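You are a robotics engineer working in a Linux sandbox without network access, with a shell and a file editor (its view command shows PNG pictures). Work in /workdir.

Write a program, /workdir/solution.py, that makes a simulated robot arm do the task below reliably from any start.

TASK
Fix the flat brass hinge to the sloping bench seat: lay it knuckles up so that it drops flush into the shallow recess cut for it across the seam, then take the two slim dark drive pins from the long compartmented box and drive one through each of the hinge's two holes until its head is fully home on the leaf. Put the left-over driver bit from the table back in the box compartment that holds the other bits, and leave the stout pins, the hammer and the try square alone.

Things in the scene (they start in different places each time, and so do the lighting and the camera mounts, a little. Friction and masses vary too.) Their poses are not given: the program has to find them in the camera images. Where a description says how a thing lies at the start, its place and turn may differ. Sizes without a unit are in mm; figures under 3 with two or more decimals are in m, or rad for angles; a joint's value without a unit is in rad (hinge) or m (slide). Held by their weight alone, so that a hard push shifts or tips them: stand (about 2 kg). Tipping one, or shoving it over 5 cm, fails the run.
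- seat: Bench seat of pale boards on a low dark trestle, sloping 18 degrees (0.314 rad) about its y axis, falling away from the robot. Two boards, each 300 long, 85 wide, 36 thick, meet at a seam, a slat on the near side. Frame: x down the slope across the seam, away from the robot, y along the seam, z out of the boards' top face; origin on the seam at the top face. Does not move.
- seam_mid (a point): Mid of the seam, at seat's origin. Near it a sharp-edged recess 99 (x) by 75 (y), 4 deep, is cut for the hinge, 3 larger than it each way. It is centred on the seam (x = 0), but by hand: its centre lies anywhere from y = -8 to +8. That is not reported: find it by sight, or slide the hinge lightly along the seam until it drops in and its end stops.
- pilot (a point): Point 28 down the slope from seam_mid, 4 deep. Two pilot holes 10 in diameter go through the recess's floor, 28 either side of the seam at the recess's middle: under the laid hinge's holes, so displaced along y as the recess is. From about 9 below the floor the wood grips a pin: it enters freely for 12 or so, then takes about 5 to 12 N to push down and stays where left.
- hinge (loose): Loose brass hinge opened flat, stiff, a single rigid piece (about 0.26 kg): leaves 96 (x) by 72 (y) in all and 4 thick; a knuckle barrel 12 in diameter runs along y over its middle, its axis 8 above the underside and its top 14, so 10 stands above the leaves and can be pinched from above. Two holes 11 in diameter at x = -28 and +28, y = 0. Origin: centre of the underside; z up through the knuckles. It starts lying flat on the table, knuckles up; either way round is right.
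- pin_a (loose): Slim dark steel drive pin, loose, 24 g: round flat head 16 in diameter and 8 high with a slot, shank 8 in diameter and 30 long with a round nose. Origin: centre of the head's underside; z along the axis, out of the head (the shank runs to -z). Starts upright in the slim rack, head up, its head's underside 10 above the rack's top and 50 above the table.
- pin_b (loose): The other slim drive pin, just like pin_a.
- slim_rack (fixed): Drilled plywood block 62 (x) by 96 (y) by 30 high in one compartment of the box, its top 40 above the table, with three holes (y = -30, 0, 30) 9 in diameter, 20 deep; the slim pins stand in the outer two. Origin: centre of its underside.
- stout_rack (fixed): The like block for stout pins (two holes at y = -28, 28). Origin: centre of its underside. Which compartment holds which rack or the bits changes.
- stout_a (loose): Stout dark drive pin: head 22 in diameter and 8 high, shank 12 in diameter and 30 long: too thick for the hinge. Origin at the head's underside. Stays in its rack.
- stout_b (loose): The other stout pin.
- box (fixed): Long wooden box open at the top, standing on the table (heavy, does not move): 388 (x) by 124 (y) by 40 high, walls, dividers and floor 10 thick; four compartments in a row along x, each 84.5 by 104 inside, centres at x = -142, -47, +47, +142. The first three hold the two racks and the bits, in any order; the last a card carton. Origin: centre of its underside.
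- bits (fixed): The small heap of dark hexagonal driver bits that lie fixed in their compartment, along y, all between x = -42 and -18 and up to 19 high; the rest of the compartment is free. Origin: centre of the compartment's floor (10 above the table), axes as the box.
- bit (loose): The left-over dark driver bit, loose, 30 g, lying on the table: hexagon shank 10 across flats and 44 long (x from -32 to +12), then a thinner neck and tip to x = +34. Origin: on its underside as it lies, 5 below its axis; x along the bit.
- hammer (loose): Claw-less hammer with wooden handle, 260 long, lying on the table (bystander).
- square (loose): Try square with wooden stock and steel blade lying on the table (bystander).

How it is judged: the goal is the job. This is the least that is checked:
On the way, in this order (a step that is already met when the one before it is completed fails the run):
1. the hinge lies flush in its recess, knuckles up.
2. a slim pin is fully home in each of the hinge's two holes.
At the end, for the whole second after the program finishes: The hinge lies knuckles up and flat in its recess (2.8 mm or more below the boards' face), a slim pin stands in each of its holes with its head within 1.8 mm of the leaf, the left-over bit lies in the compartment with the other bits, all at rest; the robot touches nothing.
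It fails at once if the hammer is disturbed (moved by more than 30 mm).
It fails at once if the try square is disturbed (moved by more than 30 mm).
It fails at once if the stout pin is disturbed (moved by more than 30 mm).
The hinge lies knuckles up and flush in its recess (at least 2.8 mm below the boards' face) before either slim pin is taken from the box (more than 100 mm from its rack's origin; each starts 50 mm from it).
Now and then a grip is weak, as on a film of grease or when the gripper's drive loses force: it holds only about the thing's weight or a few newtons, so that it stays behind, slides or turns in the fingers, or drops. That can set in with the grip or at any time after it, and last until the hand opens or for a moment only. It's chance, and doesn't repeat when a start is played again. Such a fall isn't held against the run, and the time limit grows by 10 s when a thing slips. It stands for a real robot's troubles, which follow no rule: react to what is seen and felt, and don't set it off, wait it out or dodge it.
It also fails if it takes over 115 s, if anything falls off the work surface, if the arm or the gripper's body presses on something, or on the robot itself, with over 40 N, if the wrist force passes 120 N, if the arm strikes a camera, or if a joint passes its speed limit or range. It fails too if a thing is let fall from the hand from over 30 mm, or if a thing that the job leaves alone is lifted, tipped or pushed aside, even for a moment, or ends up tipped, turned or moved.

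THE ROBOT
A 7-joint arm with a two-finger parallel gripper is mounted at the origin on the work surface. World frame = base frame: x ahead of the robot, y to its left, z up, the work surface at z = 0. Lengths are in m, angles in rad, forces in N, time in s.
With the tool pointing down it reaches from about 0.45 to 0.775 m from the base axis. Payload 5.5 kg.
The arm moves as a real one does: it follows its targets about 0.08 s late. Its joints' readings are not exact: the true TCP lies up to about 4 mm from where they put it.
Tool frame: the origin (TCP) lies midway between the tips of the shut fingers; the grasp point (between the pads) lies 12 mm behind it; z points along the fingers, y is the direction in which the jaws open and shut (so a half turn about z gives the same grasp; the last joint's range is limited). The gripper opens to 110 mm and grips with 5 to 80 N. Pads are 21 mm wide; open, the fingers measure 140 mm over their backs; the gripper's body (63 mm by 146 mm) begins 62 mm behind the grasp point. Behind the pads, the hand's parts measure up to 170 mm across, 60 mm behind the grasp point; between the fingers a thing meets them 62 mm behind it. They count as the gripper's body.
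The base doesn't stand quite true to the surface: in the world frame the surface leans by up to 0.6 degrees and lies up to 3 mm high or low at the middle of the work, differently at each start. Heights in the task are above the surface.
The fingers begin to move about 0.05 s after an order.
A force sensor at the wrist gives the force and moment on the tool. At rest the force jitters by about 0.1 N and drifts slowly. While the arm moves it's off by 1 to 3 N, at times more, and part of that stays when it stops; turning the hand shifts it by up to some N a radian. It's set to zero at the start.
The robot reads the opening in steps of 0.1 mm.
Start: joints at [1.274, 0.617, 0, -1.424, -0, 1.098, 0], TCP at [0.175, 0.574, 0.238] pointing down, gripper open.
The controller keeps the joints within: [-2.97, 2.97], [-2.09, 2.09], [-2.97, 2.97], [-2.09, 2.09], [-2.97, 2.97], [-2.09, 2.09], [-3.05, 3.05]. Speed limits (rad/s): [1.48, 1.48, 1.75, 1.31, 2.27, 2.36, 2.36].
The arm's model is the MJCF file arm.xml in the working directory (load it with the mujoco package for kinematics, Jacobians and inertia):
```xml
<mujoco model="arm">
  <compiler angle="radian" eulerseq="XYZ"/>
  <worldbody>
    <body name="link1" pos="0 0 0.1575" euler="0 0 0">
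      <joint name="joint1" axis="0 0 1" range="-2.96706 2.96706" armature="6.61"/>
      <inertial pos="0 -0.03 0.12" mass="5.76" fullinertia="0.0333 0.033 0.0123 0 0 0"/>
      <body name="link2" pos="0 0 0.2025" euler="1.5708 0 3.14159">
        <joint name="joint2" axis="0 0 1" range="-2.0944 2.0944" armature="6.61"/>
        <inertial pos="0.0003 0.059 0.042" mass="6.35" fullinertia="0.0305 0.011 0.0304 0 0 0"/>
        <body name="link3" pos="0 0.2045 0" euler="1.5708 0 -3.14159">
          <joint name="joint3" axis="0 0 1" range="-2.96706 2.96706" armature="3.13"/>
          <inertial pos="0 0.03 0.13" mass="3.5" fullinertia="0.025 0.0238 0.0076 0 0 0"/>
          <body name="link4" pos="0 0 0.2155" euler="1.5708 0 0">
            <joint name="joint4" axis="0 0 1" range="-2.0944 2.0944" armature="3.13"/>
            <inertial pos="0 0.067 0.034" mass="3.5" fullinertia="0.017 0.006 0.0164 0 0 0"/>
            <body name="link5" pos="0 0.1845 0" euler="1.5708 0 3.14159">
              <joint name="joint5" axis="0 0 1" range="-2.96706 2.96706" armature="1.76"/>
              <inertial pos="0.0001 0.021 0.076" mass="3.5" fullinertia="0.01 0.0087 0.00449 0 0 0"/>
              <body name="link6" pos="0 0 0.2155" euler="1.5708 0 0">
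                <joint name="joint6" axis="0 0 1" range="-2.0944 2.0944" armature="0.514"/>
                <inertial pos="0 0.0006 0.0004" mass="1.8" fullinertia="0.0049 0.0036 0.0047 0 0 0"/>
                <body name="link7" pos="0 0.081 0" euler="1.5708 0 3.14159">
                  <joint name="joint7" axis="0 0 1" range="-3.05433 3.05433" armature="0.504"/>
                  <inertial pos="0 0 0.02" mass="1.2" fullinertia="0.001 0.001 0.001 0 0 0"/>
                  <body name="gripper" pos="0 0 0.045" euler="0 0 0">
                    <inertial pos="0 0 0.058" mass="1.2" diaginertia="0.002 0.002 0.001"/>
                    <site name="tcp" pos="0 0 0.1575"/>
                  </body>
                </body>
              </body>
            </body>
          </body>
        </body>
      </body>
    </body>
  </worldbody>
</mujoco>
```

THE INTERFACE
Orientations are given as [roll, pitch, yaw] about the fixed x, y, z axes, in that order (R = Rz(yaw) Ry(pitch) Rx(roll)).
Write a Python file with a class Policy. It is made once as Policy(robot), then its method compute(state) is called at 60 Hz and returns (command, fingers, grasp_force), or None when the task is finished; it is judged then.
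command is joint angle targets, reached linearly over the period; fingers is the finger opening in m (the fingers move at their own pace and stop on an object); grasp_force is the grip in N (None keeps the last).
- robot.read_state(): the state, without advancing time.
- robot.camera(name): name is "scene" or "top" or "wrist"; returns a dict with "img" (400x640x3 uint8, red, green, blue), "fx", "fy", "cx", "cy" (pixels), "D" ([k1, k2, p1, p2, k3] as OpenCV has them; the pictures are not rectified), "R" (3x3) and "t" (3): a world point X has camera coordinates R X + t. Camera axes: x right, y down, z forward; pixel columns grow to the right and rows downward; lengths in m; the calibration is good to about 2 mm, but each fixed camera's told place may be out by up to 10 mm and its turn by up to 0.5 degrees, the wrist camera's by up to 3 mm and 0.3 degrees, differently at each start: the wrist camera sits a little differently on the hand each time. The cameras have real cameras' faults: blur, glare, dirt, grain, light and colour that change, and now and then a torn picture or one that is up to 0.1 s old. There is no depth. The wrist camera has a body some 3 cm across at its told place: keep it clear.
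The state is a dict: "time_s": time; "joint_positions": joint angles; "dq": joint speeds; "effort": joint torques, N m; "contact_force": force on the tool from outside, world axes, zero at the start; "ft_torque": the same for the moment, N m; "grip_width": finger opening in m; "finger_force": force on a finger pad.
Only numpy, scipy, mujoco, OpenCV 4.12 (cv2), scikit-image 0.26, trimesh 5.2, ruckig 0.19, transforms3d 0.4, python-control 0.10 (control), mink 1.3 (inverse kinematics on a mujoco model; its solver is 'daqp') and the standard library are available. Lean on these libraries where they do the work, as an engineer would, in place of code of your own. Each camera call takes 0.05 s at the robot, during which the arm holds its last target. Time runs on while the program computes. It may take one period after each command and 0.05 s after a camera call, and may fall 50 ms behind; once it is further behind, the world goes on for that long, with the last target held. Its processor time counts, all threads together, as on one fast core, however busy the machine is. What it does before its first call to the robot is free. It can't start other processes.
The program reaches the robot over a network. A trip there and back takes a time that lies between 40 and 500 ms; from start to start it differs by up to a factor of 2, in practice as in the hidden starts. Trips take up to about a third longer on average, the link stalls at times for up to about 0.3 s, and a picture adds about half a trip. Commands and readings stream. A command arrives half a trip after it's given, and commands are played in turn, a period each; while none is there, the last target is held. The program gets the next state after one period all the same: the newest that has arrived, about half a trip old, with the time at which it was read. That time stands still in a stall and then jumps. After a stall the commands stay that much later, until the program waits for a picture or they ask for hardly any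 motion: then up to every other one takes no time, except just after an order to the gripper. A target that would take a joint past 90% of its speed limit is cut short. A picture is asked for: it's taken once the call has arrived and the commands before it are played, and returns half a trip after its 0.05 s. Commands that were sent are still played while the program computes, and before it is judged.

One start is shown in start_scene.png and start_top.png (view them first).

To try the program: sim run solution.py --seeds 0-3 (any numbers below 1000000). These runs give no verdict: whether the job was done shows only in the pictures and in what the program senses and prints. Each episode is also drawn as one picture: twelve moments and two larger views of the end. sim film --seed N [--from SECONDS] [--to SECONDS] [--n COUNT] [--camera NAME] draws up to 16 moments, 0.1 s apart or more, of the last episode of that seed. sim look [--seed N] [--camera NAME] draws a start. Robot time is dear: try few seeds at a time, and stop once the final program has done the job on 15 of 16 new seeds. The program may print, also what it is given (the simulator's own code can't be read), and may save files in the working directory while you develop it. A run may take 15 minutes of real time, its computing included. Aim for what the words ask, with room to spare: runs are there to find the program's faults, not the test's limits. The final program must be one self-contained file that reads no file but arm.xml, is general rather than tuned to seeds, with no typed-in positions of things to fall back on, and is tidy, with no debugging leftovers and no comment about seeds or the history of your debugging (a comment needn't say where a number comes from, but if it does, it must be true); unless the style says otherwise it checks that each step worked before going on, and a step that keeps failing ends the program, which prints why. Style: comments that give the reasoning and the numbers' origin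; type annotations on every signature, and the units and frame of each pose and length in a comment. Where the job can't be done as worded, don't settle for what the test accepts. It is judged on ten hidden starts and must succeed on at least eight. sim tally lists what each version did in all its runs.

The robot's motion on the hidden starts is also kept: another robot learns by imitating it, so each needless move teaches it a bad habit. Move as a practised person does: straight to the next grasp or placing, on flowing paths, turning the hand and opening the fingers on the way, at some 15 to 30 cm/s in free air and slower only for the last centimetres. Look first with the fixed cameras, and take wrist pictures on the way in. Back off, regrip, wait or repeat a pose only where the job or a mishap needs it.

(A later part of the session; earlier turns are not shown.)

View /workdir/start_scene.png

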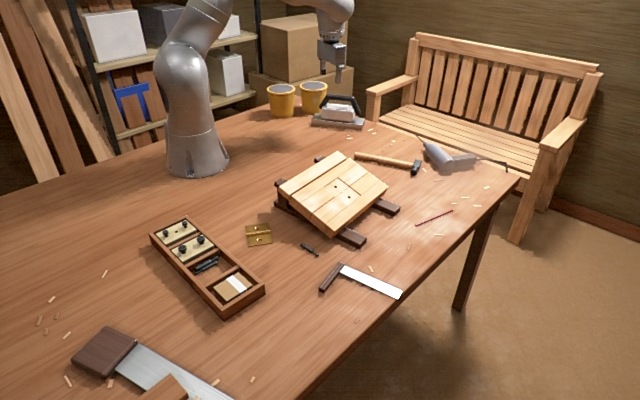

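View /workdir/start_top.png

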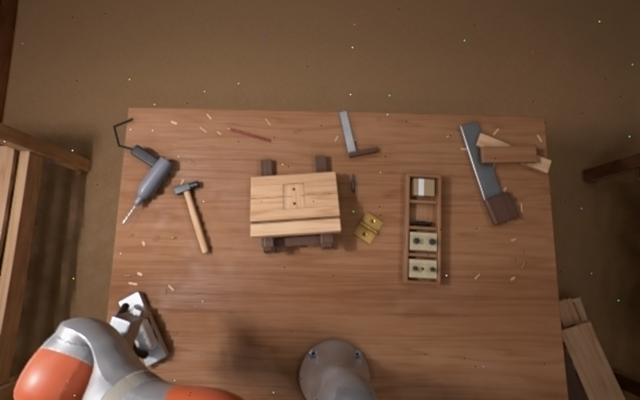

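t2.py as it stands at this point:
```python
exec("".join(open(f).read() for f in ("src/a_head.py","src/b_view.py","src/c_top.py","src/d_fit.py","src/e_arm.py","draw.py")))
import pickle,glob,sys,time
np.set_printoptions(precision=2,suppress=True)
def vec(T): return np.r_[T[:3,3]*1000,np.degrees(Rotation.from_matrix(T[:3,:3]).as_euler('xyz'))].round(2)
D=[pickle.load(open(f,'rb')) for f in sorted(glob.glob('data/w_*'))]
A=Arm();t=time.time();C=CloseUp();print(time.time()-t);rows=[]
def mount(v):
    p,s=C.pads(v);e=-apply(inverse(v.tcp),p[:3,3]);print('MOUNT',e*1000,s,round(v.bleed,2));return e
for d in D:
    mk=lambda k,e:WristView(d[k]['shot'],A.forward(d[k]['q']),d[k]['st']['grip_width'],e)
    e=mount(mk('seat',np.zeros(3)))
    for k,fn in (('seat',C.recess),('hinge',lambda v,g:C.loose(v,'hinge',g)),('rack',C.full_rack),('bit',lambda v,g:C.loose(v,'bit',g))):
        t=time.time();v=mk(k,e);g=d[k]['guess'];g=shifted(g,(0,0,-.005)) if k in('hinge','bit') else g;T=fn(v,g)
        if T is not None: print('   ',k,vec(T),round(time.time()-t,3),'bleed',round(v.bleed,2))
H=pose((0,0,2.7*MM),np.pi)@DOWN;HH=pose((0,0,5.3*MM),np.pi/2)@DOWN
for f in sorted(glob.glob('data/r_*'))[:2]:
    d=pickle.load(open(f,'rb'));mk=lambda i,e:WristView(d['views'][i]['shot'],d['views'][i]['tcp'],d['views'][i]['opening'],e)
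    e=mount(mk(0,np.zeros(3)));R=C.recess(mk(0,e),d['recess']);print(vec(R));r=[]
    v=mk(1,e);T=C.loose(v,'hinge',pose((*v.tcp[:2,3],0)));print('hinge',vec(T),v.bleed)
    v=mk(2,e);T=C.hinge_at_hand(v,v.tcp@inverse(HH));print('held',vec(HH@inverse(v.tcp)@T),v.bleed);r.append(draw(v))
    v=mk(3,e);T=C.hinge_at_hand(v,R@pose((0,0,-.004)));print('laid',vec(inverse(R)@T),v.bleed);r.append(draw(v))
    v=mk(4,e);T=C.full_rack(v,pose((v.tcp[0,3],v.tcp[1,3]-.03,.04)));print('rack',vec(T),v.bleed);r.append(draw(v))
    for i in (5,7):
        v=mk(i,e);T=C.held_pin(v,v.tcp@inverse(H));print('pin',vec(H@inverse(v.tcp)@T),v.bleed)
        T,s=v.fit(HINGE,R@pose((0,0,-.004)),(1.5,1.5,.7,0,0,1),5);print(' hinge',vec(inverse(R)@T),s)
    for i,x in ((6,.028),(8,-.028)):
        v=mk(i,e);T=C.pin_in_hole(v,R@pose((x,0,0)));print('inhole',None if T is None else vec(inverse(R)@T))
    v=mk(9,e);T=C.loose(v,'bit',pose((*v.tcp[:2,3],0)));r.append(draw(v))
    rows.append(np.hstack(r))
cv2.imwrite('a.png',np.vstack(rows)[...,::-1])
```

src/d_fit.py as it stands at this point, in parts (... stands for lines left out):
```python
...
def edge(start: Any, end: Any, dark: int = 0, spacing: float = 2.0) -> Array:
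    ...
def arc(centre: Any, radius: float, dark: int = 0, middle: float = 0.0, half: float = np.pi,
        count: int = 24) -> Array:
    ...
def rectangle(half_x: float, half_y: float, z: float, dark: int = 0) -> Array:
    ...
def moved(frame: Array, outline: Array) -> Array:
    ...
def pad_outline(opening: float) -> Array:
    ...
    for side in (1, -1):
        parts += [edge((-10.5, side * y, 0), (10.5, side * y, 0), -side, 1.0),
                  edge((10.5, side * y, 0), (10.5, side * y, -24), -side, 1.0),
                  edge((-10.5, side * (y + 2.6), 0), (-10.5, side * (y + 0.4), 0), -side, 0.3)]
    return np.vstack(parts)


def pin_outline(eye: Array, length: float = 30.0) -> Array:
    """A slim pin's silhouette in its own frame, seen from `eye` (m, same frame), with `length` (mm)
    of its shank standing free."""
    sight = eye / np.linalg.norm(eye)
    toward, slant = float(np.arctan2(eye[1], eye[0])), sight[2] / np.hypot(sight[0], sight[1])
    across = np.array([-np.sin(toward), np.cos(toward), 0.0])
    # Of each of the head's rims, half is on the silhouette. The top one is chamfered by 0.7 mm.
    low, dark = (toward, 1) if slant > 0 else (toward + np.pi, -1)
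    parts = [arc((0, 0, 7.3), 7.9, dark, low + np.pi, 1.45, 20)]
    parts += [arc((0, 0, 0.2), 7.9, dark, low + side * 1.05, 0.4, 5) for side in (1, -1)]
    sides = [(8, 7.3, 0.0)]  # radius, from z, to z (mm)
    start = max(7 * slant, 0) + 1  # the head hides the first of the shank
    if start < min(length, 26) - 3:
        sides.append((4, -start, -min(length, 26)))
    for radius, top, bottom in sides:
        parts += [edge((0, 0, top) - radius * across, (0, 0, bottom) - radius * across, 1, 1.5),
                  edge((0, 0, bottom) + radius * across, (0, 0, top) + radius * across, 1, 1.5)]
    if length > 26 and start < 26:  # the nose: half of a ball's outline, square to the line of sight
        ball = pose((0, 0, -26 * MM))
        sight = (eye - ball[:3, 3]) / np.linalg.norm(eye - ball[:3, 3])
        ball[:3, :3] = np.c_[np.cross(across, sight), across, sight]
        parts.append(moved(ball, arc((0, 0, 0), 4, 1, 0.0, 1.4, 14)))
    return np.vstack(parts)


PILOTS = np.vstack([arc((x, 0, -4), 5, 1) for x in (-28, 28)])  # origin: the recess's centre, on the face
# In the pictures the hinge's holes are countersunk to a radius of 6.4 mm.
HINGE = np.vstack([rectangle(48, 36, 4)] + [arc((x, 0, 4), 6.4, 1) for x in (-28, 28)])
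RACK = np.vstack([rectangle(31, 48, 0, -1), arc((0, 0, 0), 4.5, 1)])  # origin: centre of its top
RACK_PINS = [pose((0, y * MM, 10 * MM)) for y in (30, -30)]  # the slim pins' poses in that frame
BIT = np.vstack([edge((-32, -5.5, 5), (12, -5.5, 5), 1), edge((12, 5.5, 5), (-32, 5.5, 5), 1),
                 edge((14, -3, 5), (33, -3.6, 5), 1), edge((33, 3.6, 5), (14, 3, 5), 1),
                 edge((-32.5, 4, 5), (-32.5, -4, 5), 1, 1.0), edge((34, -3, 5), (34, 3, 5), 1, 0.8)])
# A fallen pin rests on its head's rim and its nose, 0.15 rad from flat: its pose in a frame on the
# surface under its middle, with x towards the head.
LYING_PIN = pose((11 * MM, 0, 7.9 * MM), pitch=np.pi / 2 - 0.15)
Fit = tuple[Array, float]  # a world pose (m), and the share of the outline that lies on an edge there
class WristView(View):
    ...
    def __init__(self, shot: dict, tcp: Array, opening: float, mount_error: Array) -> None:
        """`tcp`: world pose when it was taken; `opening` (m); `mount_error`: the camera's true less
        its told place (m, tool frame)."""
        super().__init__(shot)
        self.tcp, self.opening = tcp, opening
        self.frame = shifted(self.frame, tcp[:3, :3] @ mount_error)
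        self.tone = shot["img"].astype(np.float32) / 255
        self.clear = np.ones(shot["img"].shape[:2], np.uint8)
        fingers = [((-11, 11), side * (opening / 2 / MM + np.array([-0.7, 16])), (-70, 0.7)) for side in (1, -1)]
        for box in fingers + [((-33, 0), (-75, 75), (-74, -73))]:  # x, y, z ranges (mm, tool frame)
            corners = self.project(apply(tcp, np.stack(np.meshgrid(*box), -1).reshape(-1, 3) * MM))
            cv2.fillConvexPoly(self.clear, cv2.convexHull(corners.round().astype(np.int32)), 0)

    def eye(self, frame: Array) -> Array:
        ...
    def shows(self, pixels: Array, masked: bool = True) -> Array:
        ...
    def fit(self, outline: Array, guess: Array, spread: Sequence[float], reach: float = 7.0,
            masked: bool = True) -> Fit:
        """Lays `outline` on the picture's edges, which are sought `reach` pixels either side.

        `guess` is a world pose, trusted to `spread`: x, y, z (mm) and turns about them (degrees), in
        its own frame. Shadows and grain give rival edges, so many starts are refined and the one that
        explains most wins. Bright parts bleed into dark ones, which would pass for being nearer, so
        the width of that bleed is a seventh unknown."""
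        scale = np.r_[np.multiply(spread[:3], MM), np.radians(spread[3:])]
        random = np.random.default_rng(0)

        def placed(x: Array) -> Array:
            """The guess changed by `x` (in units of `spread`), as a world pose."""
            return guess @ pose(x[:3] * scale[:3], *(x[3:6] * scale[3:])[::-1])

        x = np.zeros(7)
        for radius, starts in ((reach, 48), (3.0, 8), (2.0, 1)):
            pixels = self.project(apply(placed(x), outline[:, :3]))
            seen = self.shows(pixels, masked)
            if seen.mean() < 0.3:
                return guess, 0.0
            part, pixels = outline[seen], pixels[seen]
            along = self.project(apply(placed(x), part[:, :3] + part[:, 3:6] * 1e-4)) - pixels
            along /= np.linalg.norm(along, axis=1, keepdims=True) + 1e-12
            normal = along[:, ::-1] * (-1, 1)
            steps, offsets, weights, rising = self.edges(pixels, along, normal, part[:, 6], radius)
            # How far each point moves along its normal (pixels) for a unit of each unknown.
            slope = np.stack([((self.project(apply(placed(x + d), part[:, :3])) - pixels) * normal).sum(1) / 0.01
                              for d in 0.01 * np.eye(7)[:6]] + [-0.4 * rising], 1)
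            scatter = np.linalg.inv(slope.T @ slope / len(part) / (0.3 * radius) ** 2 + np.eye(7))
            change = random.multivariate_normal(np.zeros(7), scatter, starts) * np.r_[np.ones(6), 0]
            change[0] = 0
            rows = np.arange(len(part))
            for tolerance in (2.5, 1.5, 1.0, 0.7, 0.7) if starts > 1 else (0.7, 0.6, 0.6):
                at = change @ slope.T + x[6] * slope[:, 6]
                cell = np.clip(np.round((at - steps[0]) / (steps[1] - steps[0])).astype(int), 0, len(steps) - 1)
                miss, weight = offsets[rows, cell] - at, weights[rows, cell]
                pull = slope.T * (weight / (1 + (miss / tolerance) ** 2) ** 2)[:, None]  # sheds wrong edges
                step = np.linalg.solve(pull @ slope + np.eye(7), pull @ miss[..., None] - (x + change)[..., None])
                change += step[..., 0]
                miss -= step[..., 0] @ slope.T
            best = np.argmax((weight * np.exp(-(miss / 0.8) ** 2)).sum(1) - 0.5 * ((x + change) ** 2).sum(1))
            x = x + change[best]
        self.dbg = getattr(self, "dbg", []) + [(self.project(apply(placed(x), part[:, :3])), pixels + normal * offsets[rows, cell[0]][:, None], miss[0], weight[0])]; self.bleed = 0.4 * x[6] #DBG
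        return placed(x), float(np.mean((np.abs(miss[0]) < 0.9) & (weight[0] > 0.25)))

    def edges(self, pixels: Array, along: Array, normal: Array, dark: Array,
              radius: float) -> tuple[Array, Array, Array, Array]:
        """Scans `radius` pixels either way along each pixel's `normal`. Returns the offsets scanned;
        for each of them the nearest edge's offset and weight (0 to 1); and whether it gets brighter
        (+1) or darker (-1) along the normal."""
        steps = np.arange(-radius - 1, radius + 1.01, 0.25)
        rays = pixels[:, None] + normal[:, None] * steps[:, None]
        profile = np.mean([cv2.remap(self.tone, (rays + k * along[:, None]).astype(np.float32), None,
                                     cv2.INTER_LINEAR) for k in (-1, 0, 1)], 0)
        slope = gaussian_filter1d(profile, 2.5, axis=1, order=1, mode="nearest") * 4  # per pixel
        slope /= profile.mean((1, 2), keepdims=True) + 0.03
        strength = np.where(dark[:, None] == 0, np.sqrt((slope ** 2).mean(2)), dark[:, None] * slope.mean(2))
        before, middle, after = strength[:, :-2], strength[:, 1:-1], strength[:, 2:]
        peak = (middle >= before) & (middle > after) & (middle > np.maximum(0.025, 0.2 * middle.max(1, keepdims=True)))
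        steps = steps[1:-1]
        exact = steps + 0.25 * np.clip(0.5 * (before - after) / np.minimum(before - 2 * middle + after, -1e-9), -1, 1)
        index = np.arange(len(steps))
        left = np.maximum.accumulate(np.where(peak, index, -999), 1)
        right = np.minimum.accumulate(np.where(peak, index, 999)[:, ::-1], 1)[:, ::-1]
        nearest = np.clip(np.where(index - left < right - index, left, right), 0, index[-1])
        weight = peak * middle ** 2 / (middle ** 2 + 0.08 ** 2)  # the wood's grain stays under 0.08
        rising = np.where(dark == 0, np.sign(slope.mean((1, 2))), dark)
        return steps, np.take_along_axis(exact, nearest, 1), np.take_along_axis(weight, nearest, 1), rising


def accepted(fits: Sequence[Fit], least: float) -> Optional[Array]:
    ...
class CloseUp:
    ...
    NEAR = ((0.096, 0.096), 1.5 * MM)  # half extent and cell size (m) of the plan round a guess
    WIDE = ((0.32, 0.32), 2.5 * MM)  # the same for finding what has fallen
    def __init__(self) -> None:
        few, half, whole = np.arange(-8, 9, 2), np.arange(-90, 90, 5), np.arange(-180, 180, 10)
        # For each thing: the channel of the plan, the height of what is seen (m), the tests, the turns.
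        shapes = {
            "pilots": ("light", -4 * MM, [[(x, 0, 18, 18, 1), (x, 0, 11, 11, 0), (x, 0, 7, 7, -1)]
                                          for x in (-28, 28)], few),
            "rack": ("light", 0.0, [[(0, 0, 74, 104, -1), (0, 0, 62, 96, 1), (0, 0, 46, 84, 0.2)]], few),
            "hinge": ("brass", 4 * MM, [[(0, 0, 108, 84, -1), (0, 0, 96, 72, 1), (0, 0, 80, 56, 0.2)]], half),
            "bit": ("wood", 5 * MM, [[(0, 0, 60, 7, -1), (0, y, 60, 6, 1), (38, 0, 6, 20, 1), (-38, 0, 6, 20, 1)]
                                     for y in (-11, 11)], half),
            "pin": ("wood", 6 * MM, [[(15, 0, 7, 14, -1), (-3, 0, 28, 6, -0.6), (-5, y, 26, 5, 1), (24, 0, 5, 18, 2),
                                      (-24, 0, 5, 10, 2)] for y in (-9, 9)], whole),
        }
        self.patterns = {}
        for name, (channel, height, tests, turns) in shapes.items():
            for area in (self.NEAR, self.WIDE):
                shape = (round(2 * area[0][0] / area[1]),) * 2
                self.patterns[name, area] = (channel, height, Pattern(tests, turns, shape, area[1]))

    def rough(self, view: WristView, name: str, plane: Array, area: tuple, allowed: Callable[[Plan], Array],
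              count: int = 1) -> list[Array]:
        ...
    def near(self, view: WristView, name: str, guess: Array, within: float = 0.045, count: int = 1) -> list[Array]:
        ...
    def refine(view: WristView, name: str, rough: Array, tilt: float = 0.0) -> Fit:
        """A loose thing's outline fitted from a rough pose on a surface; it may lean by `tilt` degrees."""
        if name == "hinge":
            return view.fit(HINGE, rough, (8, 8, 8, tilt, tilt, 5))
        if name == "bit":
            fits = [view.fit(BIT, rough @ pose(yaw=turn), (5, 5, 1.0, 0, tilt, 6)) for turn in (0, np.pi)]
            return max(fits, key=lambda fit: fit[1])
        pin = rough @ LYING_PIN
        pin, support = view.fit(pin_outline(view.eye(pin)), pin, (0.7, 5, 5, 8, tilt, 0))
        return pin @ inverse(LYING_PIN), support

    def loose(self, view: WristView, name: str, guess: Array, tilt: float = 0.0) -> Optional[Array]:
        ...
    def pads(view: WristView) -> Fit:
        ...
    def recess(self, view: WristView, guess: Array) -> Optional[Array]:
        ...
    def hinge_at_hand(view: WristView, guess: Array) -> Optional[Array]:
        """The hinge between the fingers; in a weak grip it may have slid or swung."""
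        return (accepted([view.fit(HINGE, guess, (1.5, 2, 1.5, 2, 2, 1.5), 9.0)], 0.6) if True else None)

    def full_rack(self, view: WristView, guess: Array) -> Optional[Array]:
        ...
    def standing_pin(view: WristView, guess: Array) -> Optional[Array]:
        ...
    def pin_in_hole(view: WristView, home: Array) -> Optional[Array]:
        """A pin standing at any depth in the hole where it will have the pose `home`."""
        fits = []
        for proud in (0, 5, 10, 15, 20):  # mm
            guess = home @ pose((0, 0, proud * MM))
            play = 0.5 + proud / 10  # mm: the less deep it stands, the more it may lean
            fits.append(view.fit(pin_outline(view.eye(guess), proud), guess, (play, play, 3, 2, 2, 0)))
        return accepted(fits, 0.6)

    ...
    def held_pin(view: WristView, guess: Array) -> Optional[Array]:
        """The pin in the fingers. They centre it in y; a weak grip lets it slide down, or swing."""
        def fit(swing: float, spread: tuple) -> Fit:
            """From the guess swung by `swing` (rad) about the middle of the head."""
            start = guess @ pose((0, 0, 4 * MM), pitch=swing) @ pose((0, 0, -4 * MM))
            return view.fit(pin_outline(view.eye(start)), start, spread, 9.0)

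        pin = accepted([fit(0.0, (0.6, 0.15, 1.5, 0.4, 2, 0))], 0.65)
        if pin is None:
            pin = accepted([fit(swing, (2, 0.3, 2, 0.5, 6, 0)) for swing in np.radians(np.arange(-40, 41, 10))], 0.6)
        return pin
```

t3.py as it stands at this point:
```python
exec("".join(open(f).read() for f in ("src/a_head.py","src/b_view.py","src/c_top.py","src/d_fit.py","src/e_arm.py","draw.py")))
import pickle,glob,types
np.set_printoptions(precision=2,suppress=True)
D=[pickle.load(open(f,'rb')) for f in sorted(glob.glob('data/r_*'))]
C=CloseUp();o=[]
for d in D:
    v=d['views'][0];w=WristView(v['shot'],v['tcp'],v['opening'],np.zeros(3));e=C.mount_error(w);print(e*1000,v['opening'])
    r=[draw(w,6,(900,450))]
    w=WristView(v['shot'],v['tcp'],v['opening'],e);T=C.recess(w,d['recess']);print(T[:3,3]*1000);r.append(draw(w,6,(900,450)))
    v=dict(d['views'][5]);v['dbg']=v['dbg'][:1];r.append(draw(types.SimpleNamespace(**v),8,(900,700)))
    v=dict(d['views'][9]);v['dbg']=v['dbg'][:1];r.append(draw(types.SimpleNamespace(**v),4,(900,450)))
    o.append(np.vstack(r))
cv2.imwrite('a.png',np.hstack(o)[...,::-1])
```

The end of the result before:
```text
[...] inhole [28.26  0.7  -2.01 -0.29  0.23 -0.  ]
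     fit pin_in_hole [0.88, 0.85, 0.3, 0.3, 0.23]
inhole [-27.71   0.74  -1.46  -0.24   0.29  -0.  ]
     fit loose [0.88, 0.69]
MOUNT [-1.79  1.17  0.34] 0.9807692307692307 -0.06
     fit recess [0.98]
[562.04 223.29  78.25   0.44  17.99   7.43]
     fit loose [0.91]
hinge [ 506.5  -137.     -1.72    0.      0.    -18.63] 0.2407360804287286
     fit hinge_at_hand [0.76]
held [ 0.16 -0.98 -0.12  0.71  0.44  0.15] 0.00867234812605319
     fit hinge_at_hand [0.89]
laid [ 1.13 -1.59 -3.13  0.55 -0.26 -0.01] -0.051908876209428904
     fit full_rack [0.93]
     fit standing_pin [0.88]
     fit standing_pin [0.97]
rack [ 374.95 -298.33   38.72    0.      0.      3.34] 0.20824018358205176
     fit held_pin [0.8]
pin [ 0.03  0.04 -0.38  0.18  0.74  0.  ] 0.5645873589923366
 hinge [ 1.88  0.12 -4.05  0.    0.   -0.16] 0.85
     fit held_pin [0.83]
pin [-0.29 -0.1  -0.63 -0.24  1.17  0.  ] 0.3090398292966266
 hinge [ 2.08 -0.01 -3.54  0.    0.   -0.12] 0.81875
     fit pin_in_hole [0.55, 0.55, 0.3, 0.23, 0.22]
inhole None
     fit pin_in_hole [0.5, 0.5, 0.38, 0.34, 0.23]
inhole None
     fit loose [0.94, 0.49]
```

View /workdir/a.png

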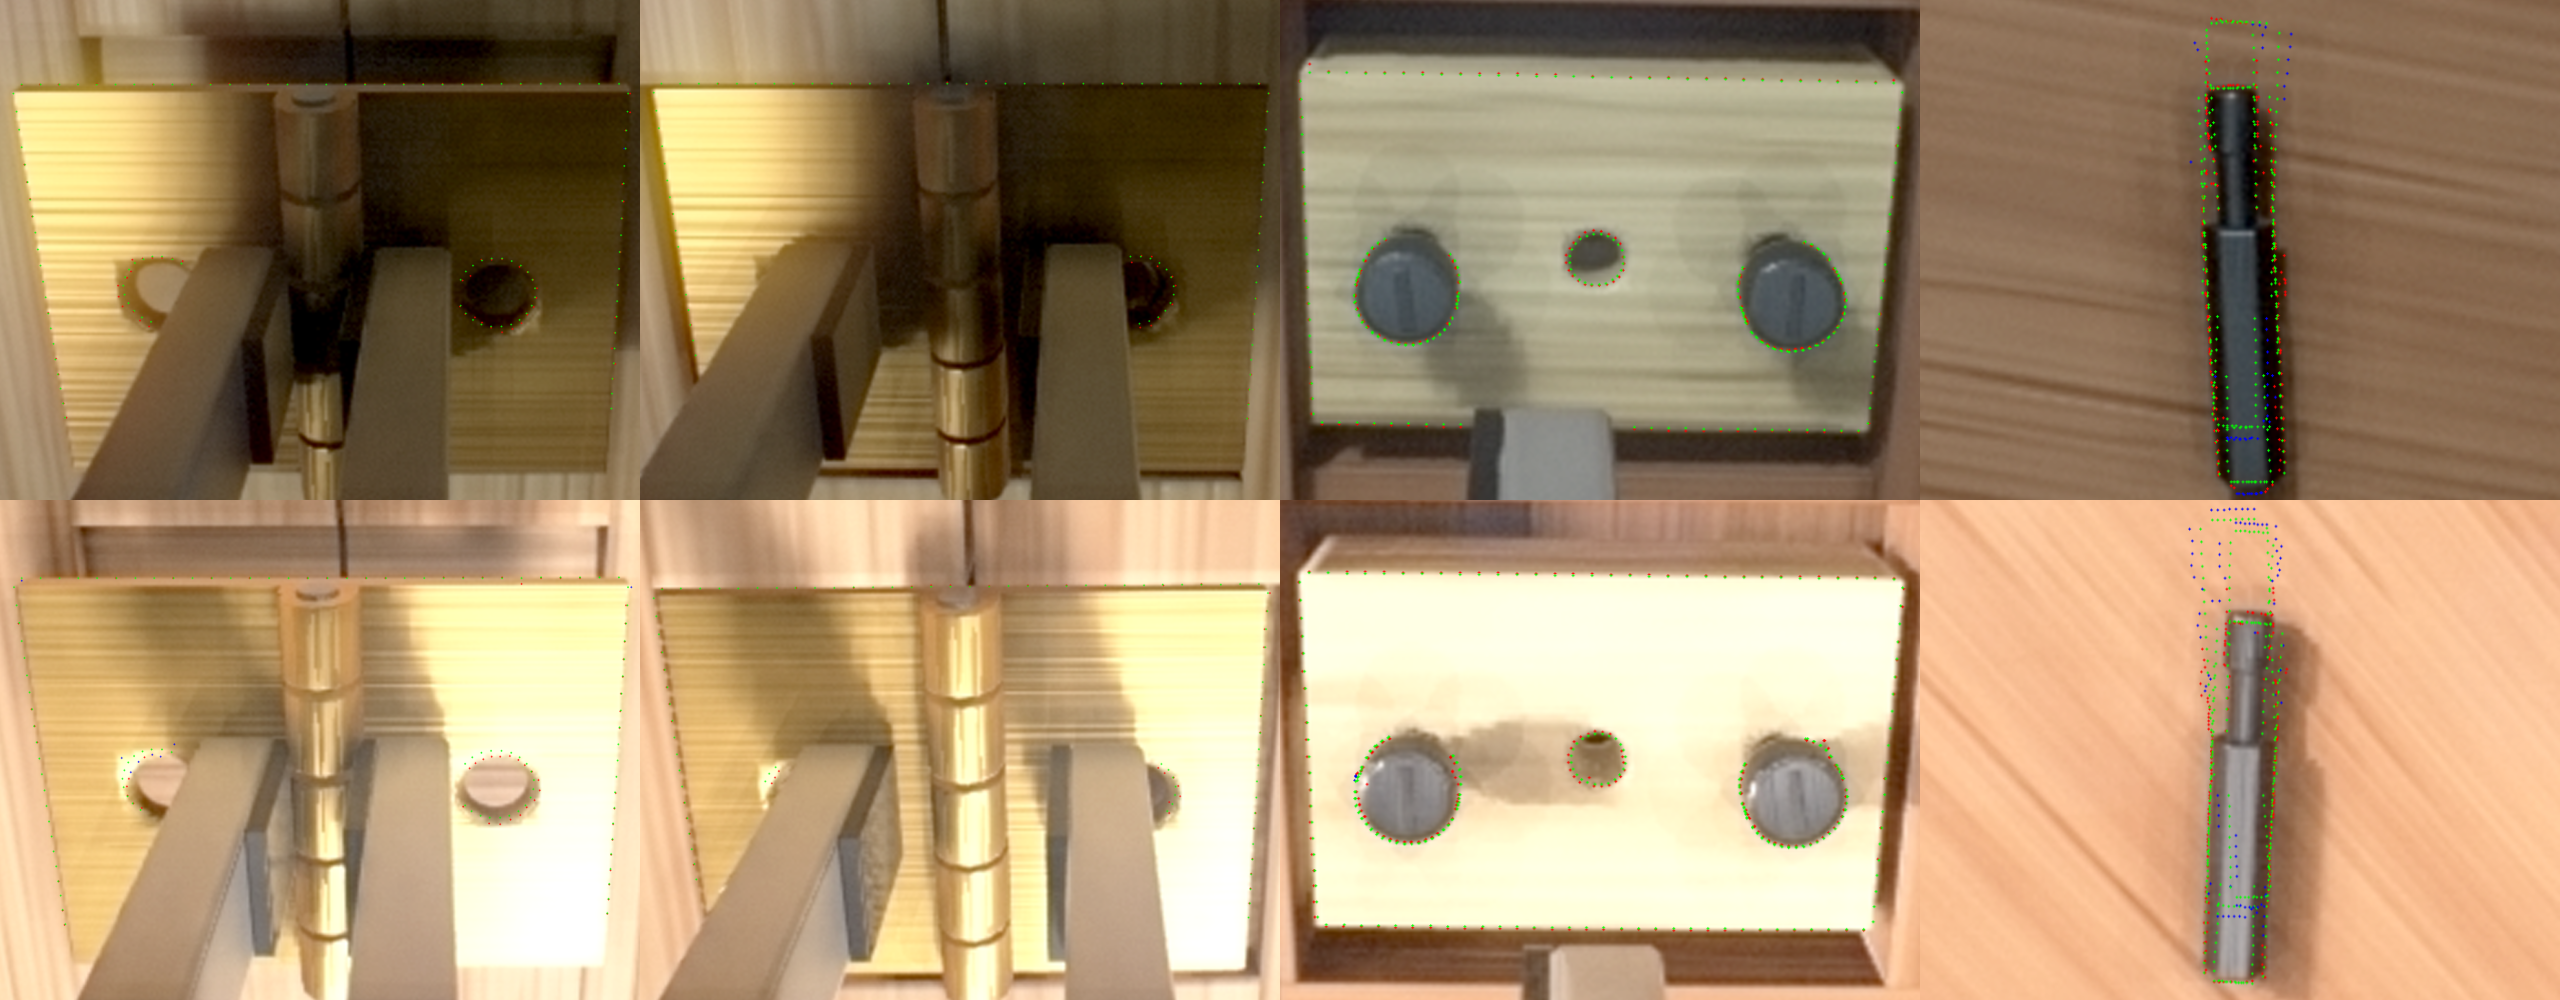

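```bash
cd /workdir; python - <<'E'
def sub(f,a,b):
    s=open(f).read(); assert a in s,(f,a); open(f,'w').write(s.replace(a,b))
f='src/d_fit.py'
sub(f,"(-75, 75), (-74, -73))]","(-75, 75), (-83, -82))]")
sub(f,"((reach, 48),","((reach, 80),")
sub(f,"(0.3 * radius)","(0.4 * radius)")
sub(f,"weight = peak * middle ** 2 / (middle ** 2 + 0.08 ** 2)  # the wood's grain stays under 0.08","""weight = peak * middle ** 2 / (middle ** 2 + 0.08 ** 2)  # the wood's grain stays under 0.08
        weight *= (np.abs(middle) / (np.abs(middle.max(1, keepdims=True)) + 1e-6)).clip(0, 1) ** 0.4""")
sub(f,"float(np.mean((np.abs(miss[0]) < 0.9) & (weight[0] > 0.25)))","float(np.sum((np.abs(miss[0]) < 0.9) & (weight[0] > 0.2)) / max(len(part), 0.6 * len(outline)))")
sub(f,'''def pin_outline(''','''def hinge_outline(eye: Array) -> Array:
    """The hinge's edges in its own frame, seen from `eye` (m, same frame): the leaves' top, their
    holes (countersunk to a radius of 6.4 mm in the pictures), and the foot of any side in plain view."""
    parts = [rectangle(48, 36, 4)] + [arc((x, 0, 4), 6.4, 1) for x in (-28, 28)]
    foot = rectangle(48, 36, 0)
    sight = eye - foot[:, :3]
    facing = (sight * np.cross(foot[:, 3:6], (0, 0, 1))).sum(1) / (sight ** 2).sum(1)
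    return np.vstack([*parts, foot[facing * 4 * MM * 365 > 2.2]])  # at least 2.2 pixels from the top edge


def pin_outline(''')
sub(f,'''# In the pictures the hinge's holes are countersunk to a radius of 6.4 mm.
HINGE = np.vstack([rectangle(48, 36, 4)] + [arc((x, 0, 4), 6.4, 1) for x in (-28, 28)])
''','')
sub(f,"view.fit(HINGE, rough,","view.fit(hinge_outline(view.eye(rough)), rough,")
sub(f,"return (accepted([view.fit(HINGE, guess, (1.5, 2, 1.5, 2, 2, 1.5), 9.0)], 0.6) if True else None)","return accepted([view.fit(hinge_outline(view.eye(guess)), guess, (1.5, 2, 1.5, 2, 2, 1.5), 9.0)], 0.55)")
sub(f,'''def fit(swing: float, spread: tuple) -> Fit:
            """From the guess swung by `swing` (rad) about the middle of the head."""
            start = guess @ pose((0, 0, 4 * MM), pitch=swing)''','''def fit(slide: float, swing: float, spread: tuple) -> Fit:
            """From the guess slid down by `slide` (m) and swung by `swing` (rad) about the head's middle."""
            start = guess @ pose((0, 0, 4 * MM - slide), pitch=swing)''')
sub(f,"[fit(0.0, (0.6, 0.15, 1.5, 0.4, 2, 0))], 0.65","[fit(slide, 0.0, (0.6, 0.15, 1.5, 0.4, 2, 0)) for slide in (0, 3 * MM)], 0.6")
sub(f,"[fit(swing, (2,","[fit(0.0, swing, (2,")
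sub('t2.py',"v.fit(HINGE,R@pose((0,0,-.004))","v.fit(hinge_outline(v.eye(R))[:160],R@pose((0,0,-.004))")
sub('t2.py',"        if T is not None: print","        if k=='seat':r0.append(draw(v,8))\n        if T is not None: print")
sub('t2.py',"rows=[]","rows=[];r0=[];r1=[]")
sub('t2.py',"None if T is None else vec(inverse(R)@T))","None if T is None else vec(inverse(R)@T));v.dbg=v.dbg[:1];r1.append(draw(v,12))\n    C.pin_in_hole(mk(5,e),R@pose((.028,0,0)))")
sub('t2.py',"np.vstack(rows)","np.vstack(rows+[np.hstack(r0),np.hstack(r1)])")
E
python t2.py | grep -v -E "standing|loose|^    (bit|hinge|rack)"
```

View /workdir/a.png

```text
1.0800907611846924
MOUNT [-0.17  1.71  0.52] 1.0 0.09
     fit recess [1.0]
    seat [556.94 198.01  77.01   0.02  17.99  -9.94] 0.443 bleed -0.27
     fit full_rack [0.95]
MOUNT [-2.58  1.   -1.64] 0.9711538461538461 0.12
     fit recess [1.0]
    seat [537.61 144.76  73.88  -0.04  17.99  -8.14] 0.094 bleed -0.2
     fit full_rack [0.96]
MOUNT [ 1.03 -0.04  1.33] 1.0 -0.01
     fit recess [0.62]
     fit full_rack [0.95]
MOUNT [-1.73 -1.69 -1.48] 1.0 -0.13
     fit recess [0.71]
    seat [494.29 185.81 120.31   3.15  17.72  10.25] 0.076 bleed 0.29
     fit full_rack [0.95]
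MOUNT [-1.58 -1.82 -0.55] 0.9711538461538461 -0.06
     fit recess [0.85]
[634.89 203.46  74.43  -0.15  17.99  -4.49]
hinge [ 532.33 -107.89   -1.5     0.      0.      0.84] -0.1312349149979762
     fit hinge_at_hand [0.86]
held [-0.23 -1.05  1.12  0.14  0.33  0.08] -0.03616783546985427
     fit hinge_at_hand [0.88]
laid [-2.39 -0.12 -4.42 -0.38  0.21  0.04] 0.26518876484557197
     fit full_rack [0.97]
rack [ 547.86 -266.08   38.08    0.      0.     -3.13] 0.15632863358986449
     fit held_pin [0.86, 0.83]
pin [-0.41 -0.12 -0.3  -0.34  0.5   0.  ] 0.12068578452374781
 hinge [ 1.94 -0.78 -3.41  0.    0.    0.2 ] 0.8811881188118812
     fit held_pin [0.35, 0.32]
     fit held_pin [0.3, 0.37, 0.38, 0.59, 0.46, 0.6, 0.0, 0.71, 0.62]
pin [-0.49 -0.15 -1.09  0.04 28.35 -0.  ] 0.05339743640489765
 hinge [ 1.44 -0.3  -3.79  0.    0.    0.13] 0.5655172413793104
     fit pin_in_hole [0.85, 0.3, 0.33, 0.25, 0.33]
inhole [28.26  0.7  -2.01 -0.29  0.22 -0.  ]
     fit pin_in_hole [0.88, 0.85, 0.28, 0.3, 0.2]
inhole [-27.71   0.74  -1.46  -0.23   0.29  -0.  ]
     fit pin_in_hole [0.33, 0.23, 0.17, 0.23, 0.29]
MOUNT [-1.79  1.17  0.34] 0.9807692307692307 -0.06
     fit recess [0.98]
[562.04 223.29  78.25   0.44  17.99   7.43]
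hinge [ 506.5  -136.99   -1.72    0.      0.    -18.63] 0.24078544177464822
     fit hinge_at_hand [0.81]
held [ 0.08  0.29 -0.23  0.57 -0.03  0.1 ] 0.05577356749968411
     fit hinge_at_hand [0.87]
laid [ 0.93  0.   -4.57  0.47  0.22  0.13] 0.12626668814729944
     fit full_rack [0.93]
rack [ 374.95 -298.33   38.71    0.      0.      3.34] 0.20806686984718958
     fit held_pin [0.8, 0.76]
pin [ 0.03  0.04 -0.38  0.18  0.74  0.  ] 0.4549616882068266
 hinge [ 0.83  0.14 -4.27  0.    0.   -0.1 ] 0.7962962962962963
     fit held_pin [0.69, 0.81]
pin [-0.86 -0.1  -1.47 -0.2   0.8  -0.  ] 0.35278186917709187
 hinge [ 1.12  0.3  -4.31  0.    0.   -0.16] 0.7375
     fit pin_in_hole [0.55, 0.55, 0.25, 0.23, 0.35]
inhole None
     fit pin_in_hole [0.5, 0.5, 0.4, 0.36, 0.23]
inhole None
     fit pin_in_hole [0.07, 0.12, 0.1, 0.13, 0.15]
```

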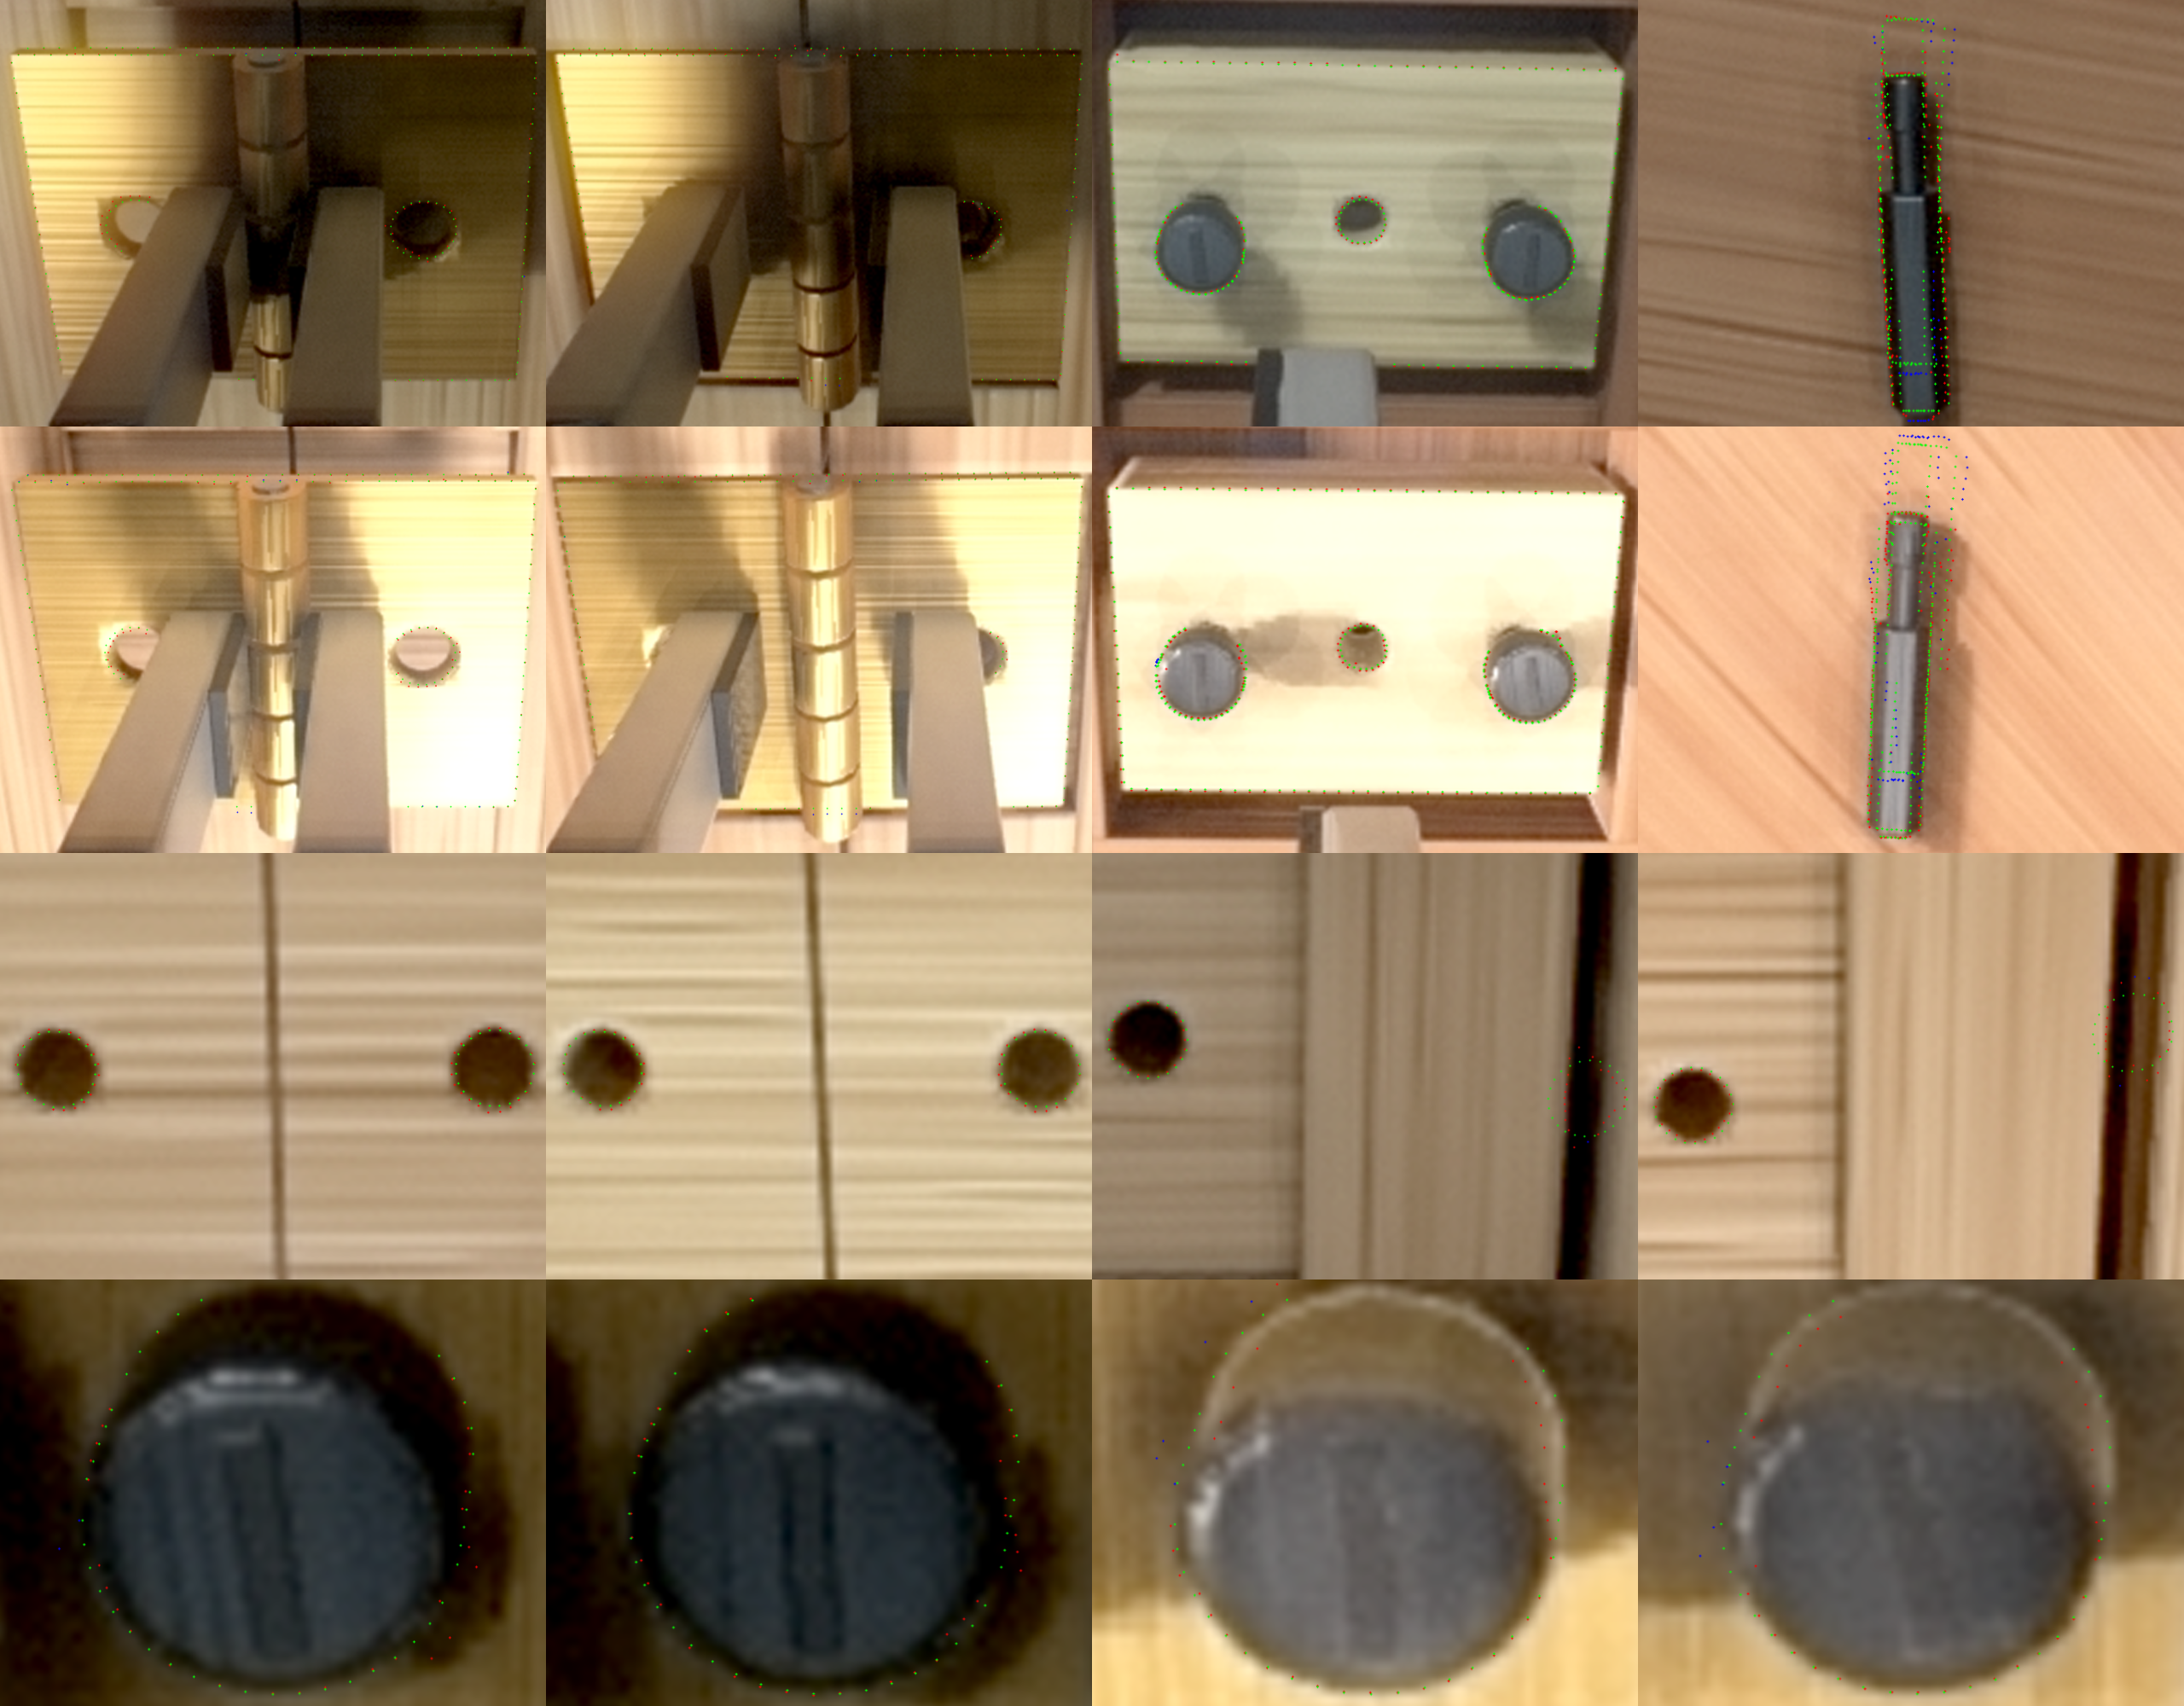

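```bash
cd /workdir; python - <<'E'
def sub(f,a,b):
    s=open(f).read(); assert a in s,(f,a); open(f,'w').write(s.replace(a,b))
f='src/d_fit.py'
sub(f,'''[[(x, 0, 18, 18, 1), (x, 0, 11, 11, 0), (x, 0, 7, 7, -1)]
                                          for x in (-28, 28)], few)''','''[[(x, 0, w, h, 1), (x, 0, 12, 12, 0), (x, 0, 7, 7, -1)]
                                          for x in (-28, 28) for w, h in ((20, 5), (5, 20))], few)''')
sub(f,"return accepted(fits, 0.6)","return accepted(fits, 0.45)  # the head's side mirrors the brass, so much of the outline is faint")
E
cat > t3.py <<'E'
exec("".join(open(f).read() for f in ("src/a_head.py","src/b_view.py","src/c_top.py","src/d_fit.py","src/e_arm.py","draw.py")))
import pickle,glob,types
np.set_printoptions(precision=2,suppress=True)
def vec(T): return np.r_[T[:3,3]*1000,np.degrees(Rotation.from_matrix(T[:3,:3]).as_euler('xyz'))].round(2)
d=pickle.load(open(sorted(glob.glob('data/r_*'))[0],'rb'));e=np.array([-1.58,-1.82,-.55])*MM
H=pose((0,0,2.7*MM),np.pi)@DOWN;o=[]
for i,sp in ((5,(.6,.15,1.5,.4,2,0)),(7,(.6,.15,1.5,.4,2,0)),(7,(2,1,2,2,2,0))):
    v=d['views'][i];w=WristView(v['shot'],v['tcp'],v['opening'],e);g=w.tcp@inverse(H)
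    T,s=w.fit(pin_outline(w.eye(g)),g,sp,9);print(vec(inverse(g)@T),s);o.append(draw(w,8,(600,700)))
cv2.imwrite('a.png',np.hstack(o)[...,::-1])
E
python t3.py;  python t2.py | grep recess; python t3.py >/dev/null
```

View /workdir/a.png

```text
[-0.4  -0.12 -0.3  -0.34  0.5  -0.  ] 0.8564814814814816
[ 0.33 -0.06 -2.79 -0.08  1.66  0.  ] 0.34722222222222227
[ 1.19 -0.64 -1.53 -1.93  0.8   0.  ] 0.8796296296296298
     fit recess [1.0]
     fit recess [1.0]
     fit recess [1.0]
     fit recess [1.0]
     fit recess [0.85]
     fit recess [0.98]
```

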